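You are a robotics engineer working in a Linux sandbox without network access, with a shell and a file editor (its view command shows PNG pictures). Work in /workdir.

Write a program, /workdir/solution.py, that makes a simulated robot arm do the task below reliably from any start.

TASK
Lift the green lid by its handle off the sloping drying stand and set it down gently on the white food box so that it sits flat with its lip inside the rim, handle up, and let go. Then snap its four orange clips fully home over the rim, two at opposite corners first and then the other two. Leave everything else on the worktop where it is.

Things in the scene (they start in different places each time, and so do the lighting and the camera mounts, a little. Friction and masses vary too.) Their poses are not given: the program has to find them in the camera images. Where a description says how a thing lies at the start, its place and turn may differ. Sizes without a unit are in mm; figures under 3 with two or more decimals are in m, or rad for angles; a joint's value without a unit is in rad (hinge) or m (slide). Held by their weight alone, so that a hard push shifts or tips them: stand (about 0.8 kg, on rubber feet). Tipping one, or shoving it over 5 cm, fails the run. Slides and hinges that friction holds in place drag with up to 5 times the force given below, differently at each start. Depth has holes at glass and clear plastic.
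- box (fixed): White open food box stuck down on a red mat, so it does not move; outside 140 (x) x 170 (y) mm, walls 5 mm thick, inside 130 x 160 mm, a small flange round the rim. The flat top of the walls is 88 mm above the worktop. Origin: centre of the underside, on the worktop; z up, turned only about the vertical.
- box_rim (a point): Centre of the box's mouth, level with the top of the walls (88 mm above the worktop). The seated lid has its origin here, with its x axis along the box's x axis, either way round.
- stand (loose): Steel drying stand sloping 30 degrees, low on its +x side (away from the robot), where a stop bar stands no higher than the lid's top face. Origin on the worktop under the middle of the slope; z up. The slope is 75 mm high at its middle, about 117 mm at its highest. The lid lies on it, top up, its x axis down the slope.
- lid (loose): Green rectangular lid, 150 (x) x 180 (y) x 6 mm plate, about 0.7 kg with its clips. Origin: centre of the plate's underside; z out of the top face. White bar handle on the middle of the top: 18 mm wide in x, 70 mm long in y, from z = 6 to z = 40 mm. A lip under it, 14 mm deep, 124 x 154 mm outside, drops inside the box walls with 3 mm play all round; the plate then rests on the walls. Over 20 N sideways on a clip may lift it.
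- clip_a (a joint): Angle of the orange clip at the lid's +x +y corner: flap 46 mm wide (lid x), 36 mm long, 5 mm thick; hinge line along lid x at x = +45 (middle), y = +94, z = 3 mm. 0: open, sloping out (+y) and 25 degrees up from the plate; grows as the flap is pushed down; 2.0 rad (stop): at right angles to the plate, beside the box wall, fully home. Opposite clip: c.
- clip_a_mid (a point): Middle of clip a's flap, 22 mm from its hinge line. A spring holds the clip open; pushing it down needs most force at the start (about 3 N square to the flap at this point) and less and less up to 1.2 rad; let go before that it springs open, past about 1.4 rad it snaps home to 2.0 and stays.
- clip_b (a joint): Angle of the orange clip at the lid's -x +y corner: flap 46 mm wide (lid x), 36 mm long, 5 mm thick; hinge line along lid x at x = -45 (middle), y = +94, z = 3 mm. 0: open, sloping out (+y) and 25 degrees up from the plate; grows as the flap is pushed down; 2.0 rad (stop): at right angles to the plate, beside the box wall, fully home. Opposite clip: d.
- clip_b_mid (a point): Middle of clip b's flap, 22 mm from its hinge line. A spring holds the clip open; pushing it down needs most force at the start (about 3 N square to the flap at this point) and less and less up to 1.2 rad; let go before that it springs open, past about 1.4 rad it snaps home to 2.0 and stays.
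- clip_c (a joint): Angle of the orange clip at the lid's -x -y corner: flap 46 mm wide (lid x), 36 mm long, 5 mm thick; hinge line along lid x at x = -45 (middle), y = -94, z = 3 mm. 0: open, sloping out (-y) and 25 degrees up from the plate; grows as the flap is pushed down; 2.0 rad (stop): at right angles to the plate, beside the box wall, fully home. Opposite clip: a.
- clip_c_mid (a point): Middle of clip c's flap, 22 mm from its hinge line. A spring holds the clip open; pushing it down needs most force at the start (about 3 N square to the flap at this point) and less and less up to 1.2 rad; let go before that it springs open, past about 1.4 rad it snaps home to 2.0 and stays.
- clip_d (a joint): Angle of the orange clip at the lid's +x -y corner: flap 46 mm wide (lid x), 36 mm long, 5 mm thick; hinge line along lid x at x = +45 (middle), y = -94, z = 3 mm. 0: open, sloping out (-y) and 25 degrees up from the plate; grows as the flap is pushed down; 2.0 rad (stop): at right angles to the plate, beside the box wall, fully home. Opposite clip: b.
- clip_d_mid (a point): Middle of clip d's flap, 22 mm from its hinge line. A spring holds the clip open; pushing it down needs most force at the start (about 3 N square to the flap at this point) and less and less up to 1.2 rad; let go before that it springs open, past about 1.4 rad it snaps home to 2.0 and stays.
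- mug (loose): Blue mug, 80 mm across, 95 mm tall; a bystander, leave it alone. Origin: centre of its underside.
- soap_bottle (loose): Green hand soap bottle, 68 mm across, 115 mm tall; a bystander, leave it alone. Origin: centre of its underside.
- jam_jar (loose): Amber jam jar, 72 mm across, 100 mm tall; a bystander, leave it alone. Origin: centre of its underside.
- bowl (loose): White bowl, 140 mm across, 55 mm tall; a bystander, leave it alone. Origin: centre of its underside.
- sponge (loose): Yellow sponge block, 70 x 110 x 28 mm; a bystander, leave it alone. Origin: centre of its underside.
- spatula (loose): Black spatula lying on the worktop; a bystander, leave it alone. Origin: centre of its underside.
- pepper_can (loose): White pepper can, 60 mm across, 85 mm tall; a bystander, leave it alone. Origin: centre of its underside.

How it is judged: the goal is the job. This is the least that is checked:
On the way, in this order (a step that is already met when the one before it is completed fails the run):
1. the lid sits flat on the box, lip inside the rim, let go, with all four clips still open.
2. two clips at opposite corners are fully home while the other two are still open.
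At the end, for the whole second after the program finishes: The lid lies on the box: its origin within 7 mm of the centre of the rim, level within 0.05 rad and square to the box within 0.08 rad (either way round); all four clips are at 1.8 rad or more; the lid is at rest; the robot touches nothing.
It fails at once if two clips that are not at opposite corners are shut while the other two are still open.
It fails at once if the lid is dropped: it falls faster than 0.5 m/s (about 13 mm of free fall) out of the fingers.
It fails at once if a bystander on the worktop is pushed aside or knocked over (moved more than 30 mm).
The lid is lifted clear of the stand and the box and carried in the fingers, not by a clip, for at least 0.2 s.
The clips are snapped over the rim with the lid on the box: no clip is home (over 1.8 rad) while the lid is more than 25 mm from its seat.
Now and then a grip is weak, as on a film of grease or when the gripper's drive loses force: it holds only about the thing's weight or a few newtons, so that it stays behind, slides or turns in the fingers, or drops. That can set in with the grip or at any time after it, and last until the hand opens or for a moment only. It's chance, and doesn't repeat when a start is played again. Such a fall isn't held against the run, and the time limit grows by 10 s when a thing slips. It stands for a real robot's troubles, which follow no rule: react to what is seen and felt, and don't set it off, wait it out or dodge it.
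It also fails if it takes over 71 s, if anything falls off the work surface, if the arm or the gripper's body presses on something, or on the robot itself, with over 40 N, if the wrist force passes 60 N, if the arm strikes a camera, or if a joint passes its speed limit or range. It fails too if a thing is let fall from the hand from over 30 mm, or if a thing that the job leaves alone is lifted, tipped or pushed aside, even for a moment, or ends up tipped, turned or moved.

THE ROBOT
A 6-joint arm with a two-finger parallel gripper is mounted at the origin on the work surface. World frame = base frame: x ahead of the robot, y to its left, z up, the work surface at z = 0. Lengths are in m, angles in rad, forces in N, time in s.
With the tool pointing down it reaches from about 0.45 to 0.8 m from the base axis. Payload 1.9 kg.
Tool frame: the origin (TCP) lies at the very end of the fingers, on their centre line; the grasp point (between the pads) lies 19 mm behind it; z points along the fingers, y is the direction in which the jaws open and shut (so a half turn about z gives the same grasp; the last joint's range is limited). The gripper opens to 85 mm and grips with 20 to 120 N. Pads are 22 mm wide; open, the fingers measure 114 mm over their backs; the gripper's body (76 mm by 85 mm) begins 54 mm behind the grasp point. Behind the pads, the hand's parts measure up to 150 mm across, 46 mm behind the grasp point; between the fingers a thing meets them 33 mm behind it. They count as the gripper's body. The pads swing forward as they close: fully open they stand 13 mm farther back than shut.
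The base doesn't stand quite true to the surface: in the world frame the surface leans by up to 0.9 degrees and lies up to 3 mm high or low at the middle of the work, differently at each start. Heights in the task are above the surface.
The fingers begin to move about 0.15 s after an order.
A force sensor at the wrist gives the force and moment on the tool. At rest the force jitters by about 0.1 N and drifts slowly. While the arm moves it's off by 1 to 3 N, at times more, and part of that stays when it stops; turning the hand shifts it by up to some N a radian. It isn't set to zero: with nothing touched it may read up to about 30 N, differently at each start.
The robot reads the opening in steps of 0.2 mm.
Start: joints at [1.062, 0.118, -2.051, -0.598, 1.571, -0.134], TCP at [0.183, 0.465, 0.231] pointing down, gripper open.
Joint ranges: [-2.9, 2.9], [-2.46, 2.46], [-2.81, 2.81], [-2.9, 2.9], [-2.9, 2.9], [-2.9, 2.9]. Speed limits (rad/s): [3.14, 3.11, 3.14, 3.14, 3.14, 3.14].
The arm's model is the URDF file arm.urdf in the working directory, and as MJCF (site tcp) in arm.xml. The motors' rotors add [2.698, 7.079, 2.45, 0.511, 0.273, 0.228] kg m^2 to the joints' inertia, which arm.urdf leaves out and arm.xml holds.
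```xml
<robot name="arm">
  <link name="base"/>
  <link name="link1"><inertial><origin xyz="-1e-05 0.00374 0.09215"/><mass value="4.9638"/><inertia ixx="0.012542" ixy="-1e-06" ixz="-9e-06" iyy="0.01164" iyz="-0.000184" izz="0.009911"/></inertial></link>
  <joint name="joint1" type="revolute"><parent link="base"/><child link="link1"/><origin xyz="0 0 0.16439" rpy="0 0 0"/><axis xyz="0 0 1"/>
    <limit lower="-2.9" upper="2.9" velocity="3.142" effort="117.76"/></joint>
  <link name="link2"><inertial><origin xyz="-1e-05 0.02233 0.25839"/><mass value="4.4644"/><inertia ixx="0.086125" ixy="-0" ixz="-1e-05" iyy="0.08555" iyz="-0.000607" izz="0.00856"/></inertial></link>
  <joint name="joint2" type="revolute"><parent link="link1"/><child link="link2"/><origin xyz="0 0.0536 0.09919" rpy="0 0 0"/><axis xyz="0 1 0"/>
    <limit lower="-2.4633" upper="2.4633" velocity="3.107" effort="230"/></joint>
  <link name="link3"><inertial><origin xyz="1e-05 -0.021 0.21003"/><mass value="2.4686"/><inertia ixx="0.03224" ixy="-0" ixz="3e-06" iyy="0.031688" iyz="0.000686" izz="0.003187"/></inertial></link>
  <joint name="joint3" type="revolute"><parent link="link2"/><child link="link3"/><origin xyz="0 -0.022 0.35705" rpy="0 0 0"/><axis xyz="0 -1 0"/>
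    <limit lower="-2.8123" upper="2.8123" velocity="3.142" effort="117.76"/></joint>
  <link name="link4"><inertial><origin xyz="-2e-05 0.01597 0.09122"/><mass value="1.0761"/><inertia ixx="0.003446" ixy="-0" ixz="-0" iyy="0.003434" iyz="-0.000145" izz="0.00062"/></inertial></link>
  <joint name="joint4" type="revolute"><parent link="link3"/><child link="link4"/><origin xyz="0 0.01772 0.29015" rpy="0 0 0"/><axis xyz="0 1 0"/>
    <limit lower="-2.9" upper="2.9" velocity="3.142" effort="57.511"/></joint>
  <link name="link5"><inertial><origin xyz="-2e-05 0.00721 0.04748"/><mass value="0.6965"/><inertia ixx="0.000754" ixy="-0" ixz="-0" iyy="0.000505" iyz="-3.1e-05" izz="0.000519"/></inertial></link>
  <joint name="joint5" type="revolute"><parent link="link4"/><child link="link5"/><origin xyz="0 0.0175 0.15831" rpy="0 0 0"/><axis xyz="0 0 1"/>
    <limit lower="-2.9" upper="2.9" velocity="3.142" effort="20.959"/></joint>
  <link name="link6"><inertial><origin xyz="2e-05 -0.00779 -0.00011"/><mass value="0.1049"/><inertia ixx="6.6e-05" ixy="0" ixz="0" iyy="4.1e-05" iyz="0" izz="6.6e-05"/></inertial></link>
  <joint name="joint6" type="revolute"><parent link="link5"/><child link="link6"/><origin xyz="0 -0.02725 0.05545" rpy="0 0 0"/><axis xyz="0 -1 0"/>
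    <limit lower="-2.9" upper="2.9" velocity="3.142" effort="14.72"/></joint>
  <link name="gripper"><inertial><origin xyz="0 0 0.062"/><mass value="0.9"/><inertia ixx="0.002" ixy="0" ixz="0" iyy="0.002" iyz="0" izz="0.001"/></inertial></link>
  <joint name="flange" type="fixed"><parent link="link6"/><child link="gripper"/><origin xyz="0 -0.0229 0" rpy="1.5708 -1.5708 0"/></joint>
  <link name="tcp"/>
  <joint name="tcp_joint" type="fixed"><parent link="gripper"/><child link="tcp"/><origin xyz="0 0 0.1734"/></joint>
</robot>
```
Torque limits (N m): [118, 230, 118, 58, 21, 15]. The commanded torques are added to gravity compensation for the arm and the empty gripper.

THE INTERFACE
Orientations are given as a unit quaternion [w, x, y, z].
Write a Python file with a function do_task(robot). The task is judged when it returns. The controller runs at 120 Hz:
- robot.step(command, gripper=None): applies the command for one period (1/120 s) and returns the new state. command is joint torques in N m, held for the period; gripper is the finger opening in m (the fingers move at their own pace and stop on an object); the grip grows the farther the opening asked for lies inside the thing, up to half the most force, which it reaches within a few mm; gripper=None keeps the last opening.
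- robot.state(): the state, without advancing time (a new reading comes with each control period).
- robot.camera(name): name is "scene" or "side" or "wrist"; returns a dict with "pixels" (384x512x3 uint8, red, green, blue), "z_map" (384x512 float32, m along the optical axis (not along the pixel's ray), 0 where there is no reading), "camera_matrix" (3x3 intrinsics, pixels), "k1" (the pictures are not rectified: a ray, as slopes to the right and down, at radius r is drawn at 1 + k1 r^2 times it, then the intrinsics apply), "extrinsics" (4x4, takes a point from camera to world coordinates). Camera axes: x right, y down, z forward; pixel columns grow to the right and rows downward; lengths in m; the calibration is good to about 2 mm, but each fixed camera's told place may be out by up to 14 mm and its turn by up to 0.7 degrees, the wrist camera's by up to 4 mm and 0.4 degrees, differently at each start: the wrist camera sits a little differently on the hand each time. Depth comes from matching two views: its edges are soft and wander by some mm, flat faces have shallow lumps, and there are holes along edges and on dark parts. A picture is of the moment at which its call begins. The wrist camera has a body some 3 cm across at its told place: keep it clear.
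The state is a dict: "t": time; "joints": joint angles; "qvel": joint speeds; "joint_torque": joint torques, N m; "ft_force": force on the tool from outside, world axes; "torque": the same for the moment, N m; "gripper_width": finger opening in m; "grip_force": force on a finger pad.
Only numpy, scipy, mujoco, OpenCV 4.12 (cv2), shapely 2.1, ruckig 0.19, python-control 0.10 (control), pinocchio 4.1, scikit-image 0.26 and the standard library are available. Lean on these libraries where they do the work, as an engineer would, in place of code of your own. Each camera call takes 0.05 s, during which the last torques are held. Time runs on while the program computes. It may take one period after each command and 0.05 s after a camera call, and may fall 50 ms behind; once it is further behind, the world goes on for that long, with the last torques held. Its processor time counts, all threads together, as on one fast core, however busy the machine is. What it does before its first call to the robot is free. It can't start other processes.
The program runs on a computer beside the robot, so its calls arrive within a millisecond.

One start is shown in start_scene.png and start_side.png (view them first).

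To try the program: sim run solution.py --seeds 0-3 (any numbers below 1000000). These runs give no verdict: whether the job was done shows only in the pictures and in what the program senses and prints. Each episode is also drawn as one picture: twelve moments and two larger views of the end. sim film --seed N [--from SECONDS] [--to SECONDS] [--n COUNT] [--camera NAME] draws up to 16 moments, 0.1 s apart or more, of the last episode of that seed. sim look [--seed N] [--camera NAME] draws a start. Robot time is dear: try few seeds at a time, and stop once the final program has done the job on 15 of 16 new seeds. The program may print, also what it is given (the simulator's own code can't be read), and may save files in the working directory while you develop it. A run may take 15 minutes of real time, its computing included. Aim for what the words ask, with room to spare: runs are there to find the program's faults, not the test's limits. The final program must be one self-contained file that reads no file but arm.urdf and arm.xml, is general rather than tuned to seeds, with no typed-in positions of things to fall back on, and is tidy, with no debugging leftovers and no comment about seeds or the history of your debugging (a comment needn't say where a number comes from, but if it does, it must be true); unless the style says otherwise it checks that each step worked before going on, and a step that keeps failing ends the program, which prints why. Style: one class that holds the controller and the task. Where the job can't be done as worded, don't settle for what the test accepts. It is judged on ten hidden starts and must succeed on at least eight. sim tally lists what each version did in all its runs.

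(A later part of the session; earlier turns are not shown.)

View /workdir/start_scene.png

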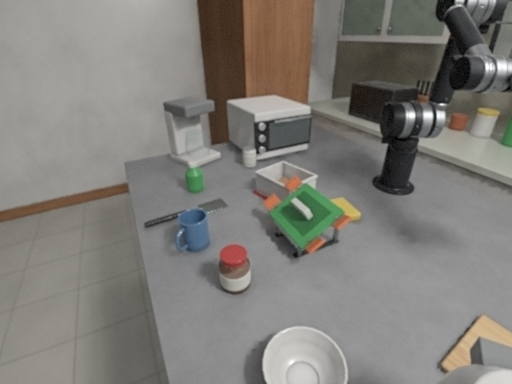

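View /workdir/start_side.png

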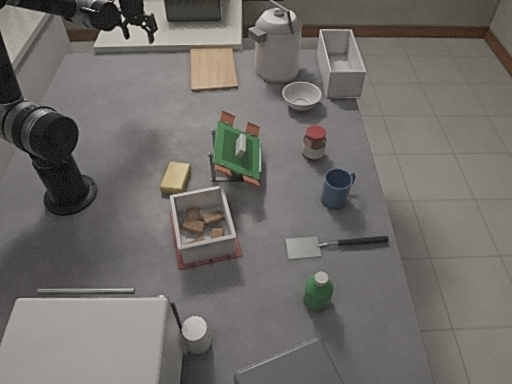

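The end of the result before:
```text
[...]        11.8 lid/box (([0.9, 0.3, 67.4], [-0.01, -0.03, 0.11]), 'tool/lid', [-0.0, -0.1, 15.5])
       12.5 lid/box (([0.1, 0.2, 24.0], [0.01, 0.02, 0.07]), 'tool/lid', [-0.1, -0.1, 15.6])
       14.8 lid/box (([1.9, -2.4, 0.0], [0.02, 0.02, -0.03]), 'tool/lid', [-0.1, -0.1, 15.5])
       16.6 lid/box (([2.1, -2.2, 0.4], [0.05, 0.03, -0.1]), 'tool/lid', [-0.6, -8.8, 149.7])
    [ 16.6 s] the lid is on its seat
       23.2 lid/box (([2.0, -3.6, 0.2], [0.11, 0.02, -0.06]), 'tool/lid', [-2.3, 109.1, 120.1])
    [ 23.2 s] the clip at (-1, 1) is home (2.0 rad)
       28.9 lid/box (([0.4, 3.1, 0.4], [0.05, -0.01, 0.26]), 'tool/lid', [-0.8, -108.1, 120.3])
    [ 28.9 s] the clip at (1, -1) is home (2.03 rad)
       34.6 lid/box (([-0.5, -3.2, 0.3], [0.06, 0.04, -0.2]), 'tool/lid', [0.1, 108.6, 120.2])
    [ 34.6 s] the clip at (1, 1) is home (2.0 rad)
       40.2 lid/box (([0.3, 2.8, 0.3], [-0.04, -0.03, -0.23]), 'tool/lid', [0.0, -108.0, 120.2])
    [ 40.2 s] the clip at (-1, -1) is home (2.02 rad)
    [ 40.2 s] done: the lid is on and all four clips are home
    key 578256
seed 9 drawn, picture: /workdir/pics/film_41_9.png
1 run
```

```bash
cd /workdir; md5sum solution.py; sim run solution.py --seeds 200-207 > f1.txt; grep -v "box rim\|drawn" f1.txt | sed 's/peaks (.*): //' | awk '/is home \(/{printf "%s ",$(NF-1);next}{print}'
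```

```text
bd6d3489396b605736a14a0ed17741c6  solution.py
seed 200: ran (41.53 s, 0.16 s of it while the program computed)
  {'wrist_N': 9.81, 'joint_speed': 0.73}
  printed:
    [  4.0 s] a bystander leaves one clip -3 mm of room to swing
    [ 17.2 s] the lid is on its seat
(1.99 (1.99 (1.99 (2.0     [ 40.0 s] done: the lid is on and all four clips are home
seed 201: ran (41.43 s, 0.17 s of it while the program computed)
  {'wrist_N': 8.68, 'joint_speed': 0.73}
  printed:
    [ 16.7 s] the lid is on its seat
(2.0 (2.03 (2.01 (2.0     [ 39.9 s] done: the lid is on and all four clips are home
seed 202: ran (40.42 s, 0.13 s of it while the program computed)
  {'wrist_N': 8.85, 'joint_speed': 0.73}
  printed:
    [ 15.9 s] the lid is on its seat
(2.03 (1.98 (2.03 (1.97     [ 38.9 s] done: the lid is on and all four clips are home
seed 203: ran (42.4 s, 0.18 s of it while the program computed)
  {'wrist_N': 10.67, 'joint_speed': 0.73}
  printed:
    [ 17.7 s] the lid is on its seat
(1.97 (2.01 (2.0 (2.03     [ 40.8 s] done: the lid is on and all four clips are home
seed 204: ran (41.21 s, 0.15 s of it while the program computed)
  {'wrist_N': 8.44, 'joint_speed': 0.73}
  printed:
    [ 17.0 s] the lid is on its seat
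(1.98 (2.01 (2.0 (2.02     [ 39.6 s] done: the lid is on and all four clips are home
seed 205: ran (40.83 s, 0.15 s of it while the program computed)
  {'wrist_N': 10.75, 'joint_speed': 0.73}
  printed:
    [ 16.5 s] the lid is on its seat
(1.97 (2.02 (1.96 (2.01     [ 39.3 s] done: the lid is on and all four clips are home
seed 206: ran (41.01 s, 0.17 s of it while the program computed)
  {'wrist_N': 9.0, 'joint_speed': 0.73}
  printed:
    [ 16.3 s] the lid is on its seat
(2.03 (2.0 (2.03 (2.02     [ 39.5 s] done: the lid is on and all four clips are home
seed 207: ran (41.03 s, 0.17 s of it while the program computed)
  {'wrist_N': 9.88, 'joint_speed': 0.73}
  printed:
    [ 16.2 s] the lid is on its seat
(1.98 (2.0 (2.02 (2.0     [ 39.5 s] done: the lid is on and all four clips are home
8 run
```

```bash
cd /workdir; sim run solution.py --seeds 208-215 > f2.txt; grep -v "box rim\|drawn" f2.txt | sed 's/peaks (.*): //' | awk '/is home \(/{printf "%s ",$(NF-1);next}{print}'; ls pics/*_20?.png pics/*_21?.png
```

```text
seed 208: ran (41.56 s, 0.17 s of it while the program computed)
  {'wrist_N': 10.11, 'joint_speed': 0.73}
  printed:
    [ 17.0 s] the lid is on its seat
(1.97 (2.02 (2.0 (1.98     [ 40.0 s] done: the lid is on and all four clips are home
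seed 209: ran (41.48 s, 0.17 s of it while the program computed)
  {'wrist_N': 10.06, 'joint_speed': 0.73}
  printed:
    [ 16.4 s] the lid is on its seat
(1.99 (1.99 (1.99 (2.02     [ 39.9 s] done: the lid is on and all four clips are home
seed 210: ran (40.8 s, 0.17 s of it while the program computed)
  {'wrist_N': 10.46, 'joint_speed': 0.73}
  printed:
    [ 16.6 s] the lid is on its seat
(2.01 (1.98 (2.01 (2.0     [ 39.2 s] done: the lid is on and all four clips are home
seed 211: ran (40.43 s, 0.17 s of it while the program computed)
  {'wrist_N': 12.93, 'joint_speed': 0.73}
  printed:
    [ 16.1 s] the lid is on its seat
(2.0 (2.01 (1.98 (2.0     [ 38.9 s] done: the lid is on and all four clips are home
seed 212: ran (41.26 s, 0.16 s of it while the program computed)
  {'wrist_N': 10.77, 'joint_speed': 0.73}
  printed:
    [ 16.6 s] the lid is on its seat
(2.01 (1.99 (2.03 (2.0     [ 39.7 s] done: the lid is on and all four clips are home
seed 213: ran (41.13 s, 0.13 s of it while the program computed)
  {'wrist_N': 8.2, 'joint_speed': 0.73}
  printed:
    [ 16.4 s] the lid is on its seat
(1.97 (1.98 (1.98 (1.99     [ 39.6 s] done: the lid is on and all four clips are home
seed 214: ran (42.73 s, 0.17 s of it while the program computed)
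  {'wrist_N': 9.19, 'joint_speed': 0.73}
  printed:
    [  4.0 s] a bystander leaves one clip 2 mm of room to swing
    [ 16.6 s] the lid is on its seat
(2.02 (2.0 (2.01 (2.01     [ 41.2 s] done: the lid is on and all four clips are home
seed 215: ran (42.0 s, 0.17 s of it while the program computed)
  {'wrist_N': 9.46, 'joint_speed': 0.73}
  printed:
    [ 16.9 s] the lid is on its seat
(1.99 (2.01 (2.0 (2.01     [ 40.4 s] done: the lid is on and all four clips are home
8 run
pics/film_49_200.png
pics/film_49_201.png
pics/film_49_202.png
pics/film_49_203.png
pics/film_49_204.png
pics/film_49_205.png
pics/film_49_206.png
pics/film_49_207.png
pics/film_57_208.png
pics/film_57_209.png
pics/film_57_210.png
pics/film_57_211.png
pics/film_57_212.png
pics/film_57_213.png
pics/film_57_214.png
pics/film_57_215.png
```

```bash
cd /workdir; python - <<'E'
import cv2,numpy as np,glob,subprocess
o=[];pair=[]
for s in range(200,216):
    p=subprocess.run(['sim','look','--seed',str(s),'--camera','side'],capture_output=True,text=True).stdout.split()[-1]
    a=cv2.imread(p);f=cv2.imread(glob.glob(f'pics/film_*_{s}.png')[0]);b=cv2.resize(f[675:,600:],(512,384),interpolation=cv2.INTER_AREA)
    g=lambda x:cv2.cvtColor(x,cv2.COLOR_BGR2GRAY)
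    im=np.dstack([g(b),g(b),g(a)])[50:,130:430];im=cv2.resize(im,None,fx=1.5,fy=1.5);cv2.putText(im,str(s),(5,20),0,.7,(0,255,255),2);o.append(im)
    if s in(200,214): pair.append(f[675:])
cv2.imwrite('m.png',np.vstack([np.hstack(o[i:i+4]) for i in range(0,16,4)]));cv2.imwrite('m2.png',np.vstack(pair))
E
sim tally
```

View /workdir/m.png

View /workdir/m2.png

```text
versions 1-1: 4 runs
version 2, probe.py: 3 runs, on seeds 1-3; peak wrist force 2 N, highest fall 0 mm, largest shift of a thing to be left alone 0 mm
version 3, dev.py: 1 runs, on seeds 1; peak wrist force 9 N, highest fall 0 mm, largest shift of a thing to be left alone 0 mm
version 4, dev.py: 1 runs, on seeds 2; peak wrist force 2 N, highest fall 0 mm, largest shift of a thing to be left alone 0 mm
version 5, dev.py: 1 runs, on seeds 2; peak wrist force 11 N, highest fall 0 mm, largest shift of a thing to be left alone 0 mm
version 6, dev.py: 3 runs, on seeds 2-4; peak wrist force 14 N, highest fall 0 mm, largest shift of a thing to be left alone 0 mm
version 7, dev.py: 8 runs, on seeds 5-12; peak wrist force 22 N, highest fall 0 mm, largest shift of a thing to be left alone 1 mm
version 8, drop.py: 4 runs, on seeds 6-9; peak wrist force 17 N, highest fall 39 mm, largest shift of a thing to be left alone 35 mm
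version 9, drop.py: 5 runs, on seeds 13-17; peak wrist force 15 N, highest fall 38 mm, largest shift of a thing to be left alone 5 mm
version 10, solution.py: 8 runs, on seeds 100-107; peak wrist force 24 N, highest fall 0 mm, largest shift of a thing to be left alone 6 mm
version 11, dev.py: 1 runs, on seeds 100; peak wrist force 18 N, highest fall 0 mm, largest shift of a thing to be left alone 4 mm
version 12, dev.py: 2 runs, on seeds 9,100; peak wrist force 16 N, highest fall 0 mm, largest shift of a thing to be left alone 1 mm
version 13, solution.py as it stands: 16 runs, on seeds 200-215; peak wrist force 13 N, highest fall 0 mm, largest shift of a thing to be left alone 1 mm
```

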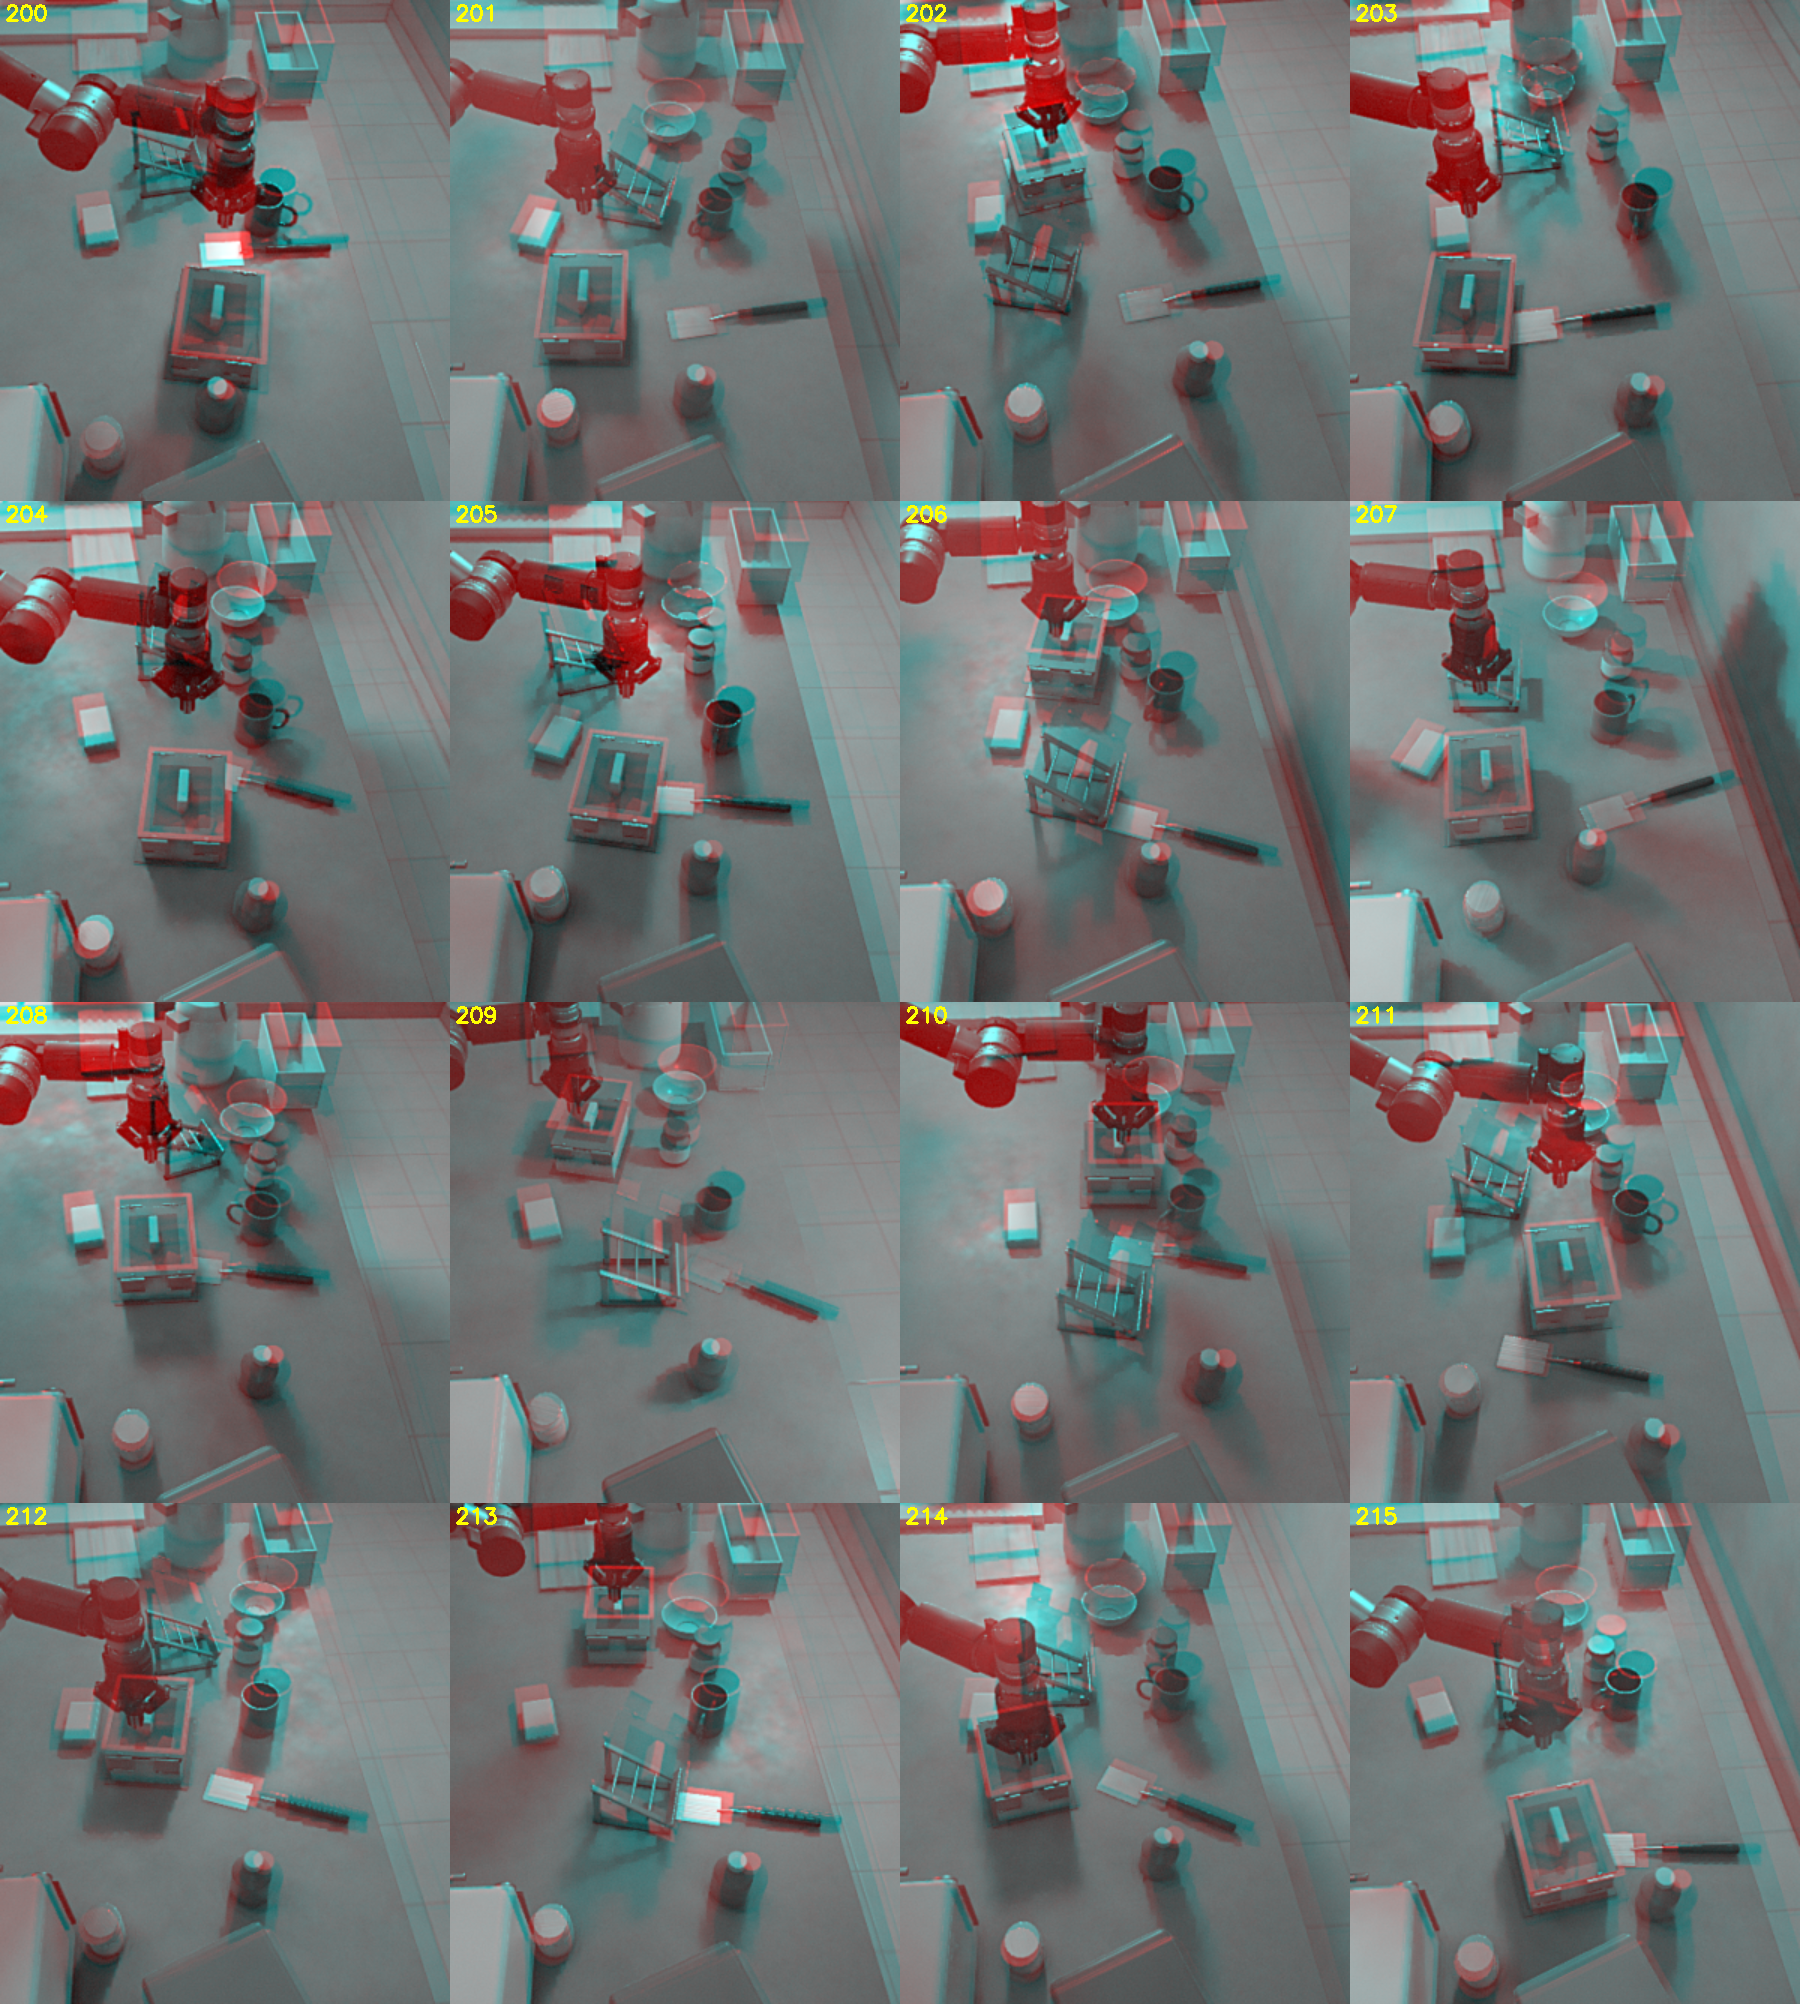

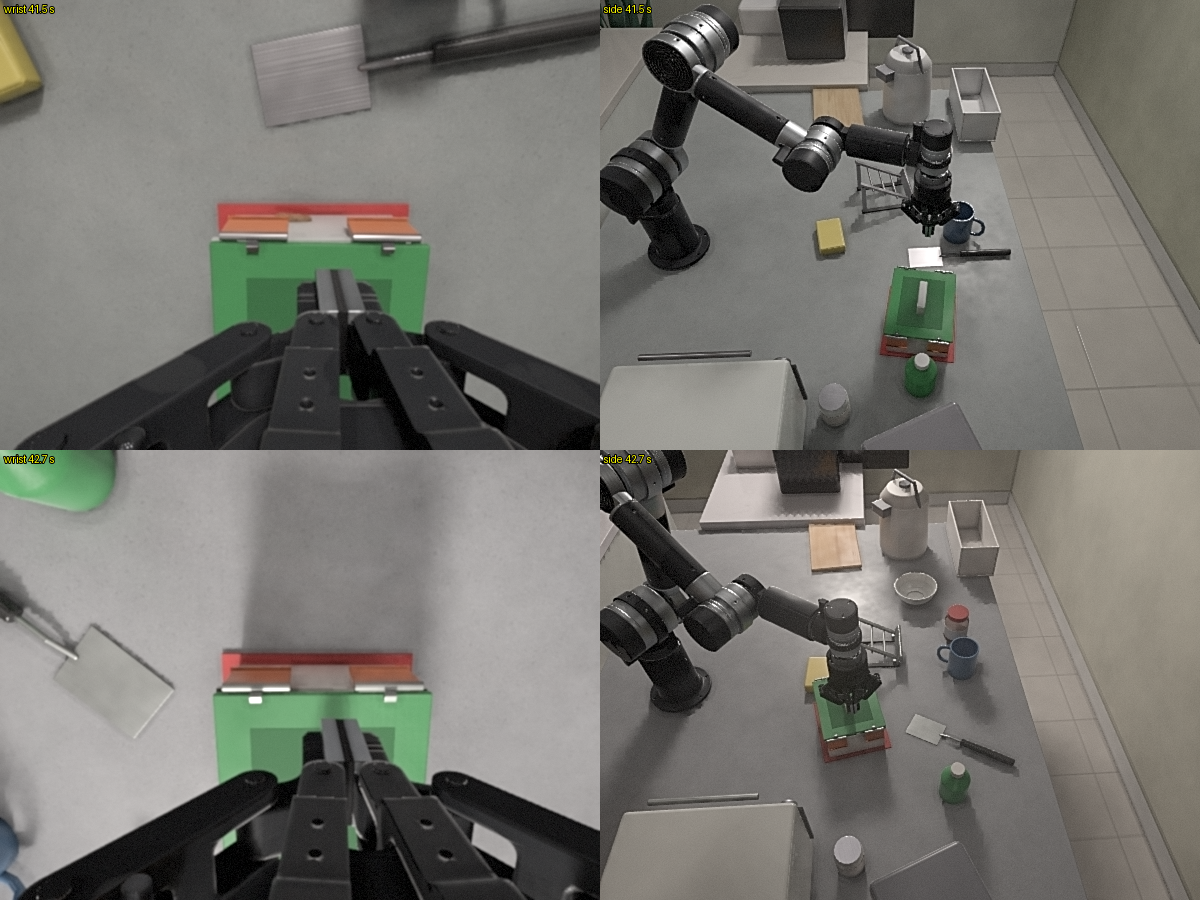

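```bash
cd /workdir; python - <<'E'
import re
s=open('solution.py').read()
print([n for n in set(re.findall(r'^([A-Z_]+) =',s,re.M)+re.findall(r'def (\w+)',s)) if len(re.findall(r'\b'+n+r'\b',s))<2], len(s.splitlines()))
E
grep -n "#" solution.py; rm -rf d __pycache__ t*.py e[0-9].py ed.py v*.py u.py dev*.py drop*.py probe.py m*.png f?.txt; ls; md5sum solution.py
```

```text
['__init__', 'do_task'] 789
15:# Arm and controller
28:# Box and lid (half sizes are x, y)
48:# Plan
155:        self.neighbour = None  # nearest point of a bystander that crowds a clip's swing
157:    # ------------------------------------------------------------------ control
301:    # ------------------------------------------------------------------ perception
501:    # ------------------------------------------------------------------ the job
531:        # The mount's error shows with opposite signs in the two views, so the box lies midway.
592:            # Without its edges, the top face alone still tells whether the lid is at the fingers.
729:            # The lid slides through its play before the flap meets its stop.
arm.urdf
arm.xml
pics
solution.py
start_scene.png
start_side.png
bd6d3489396b605736a14a0ed17741c6  solution.py
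```

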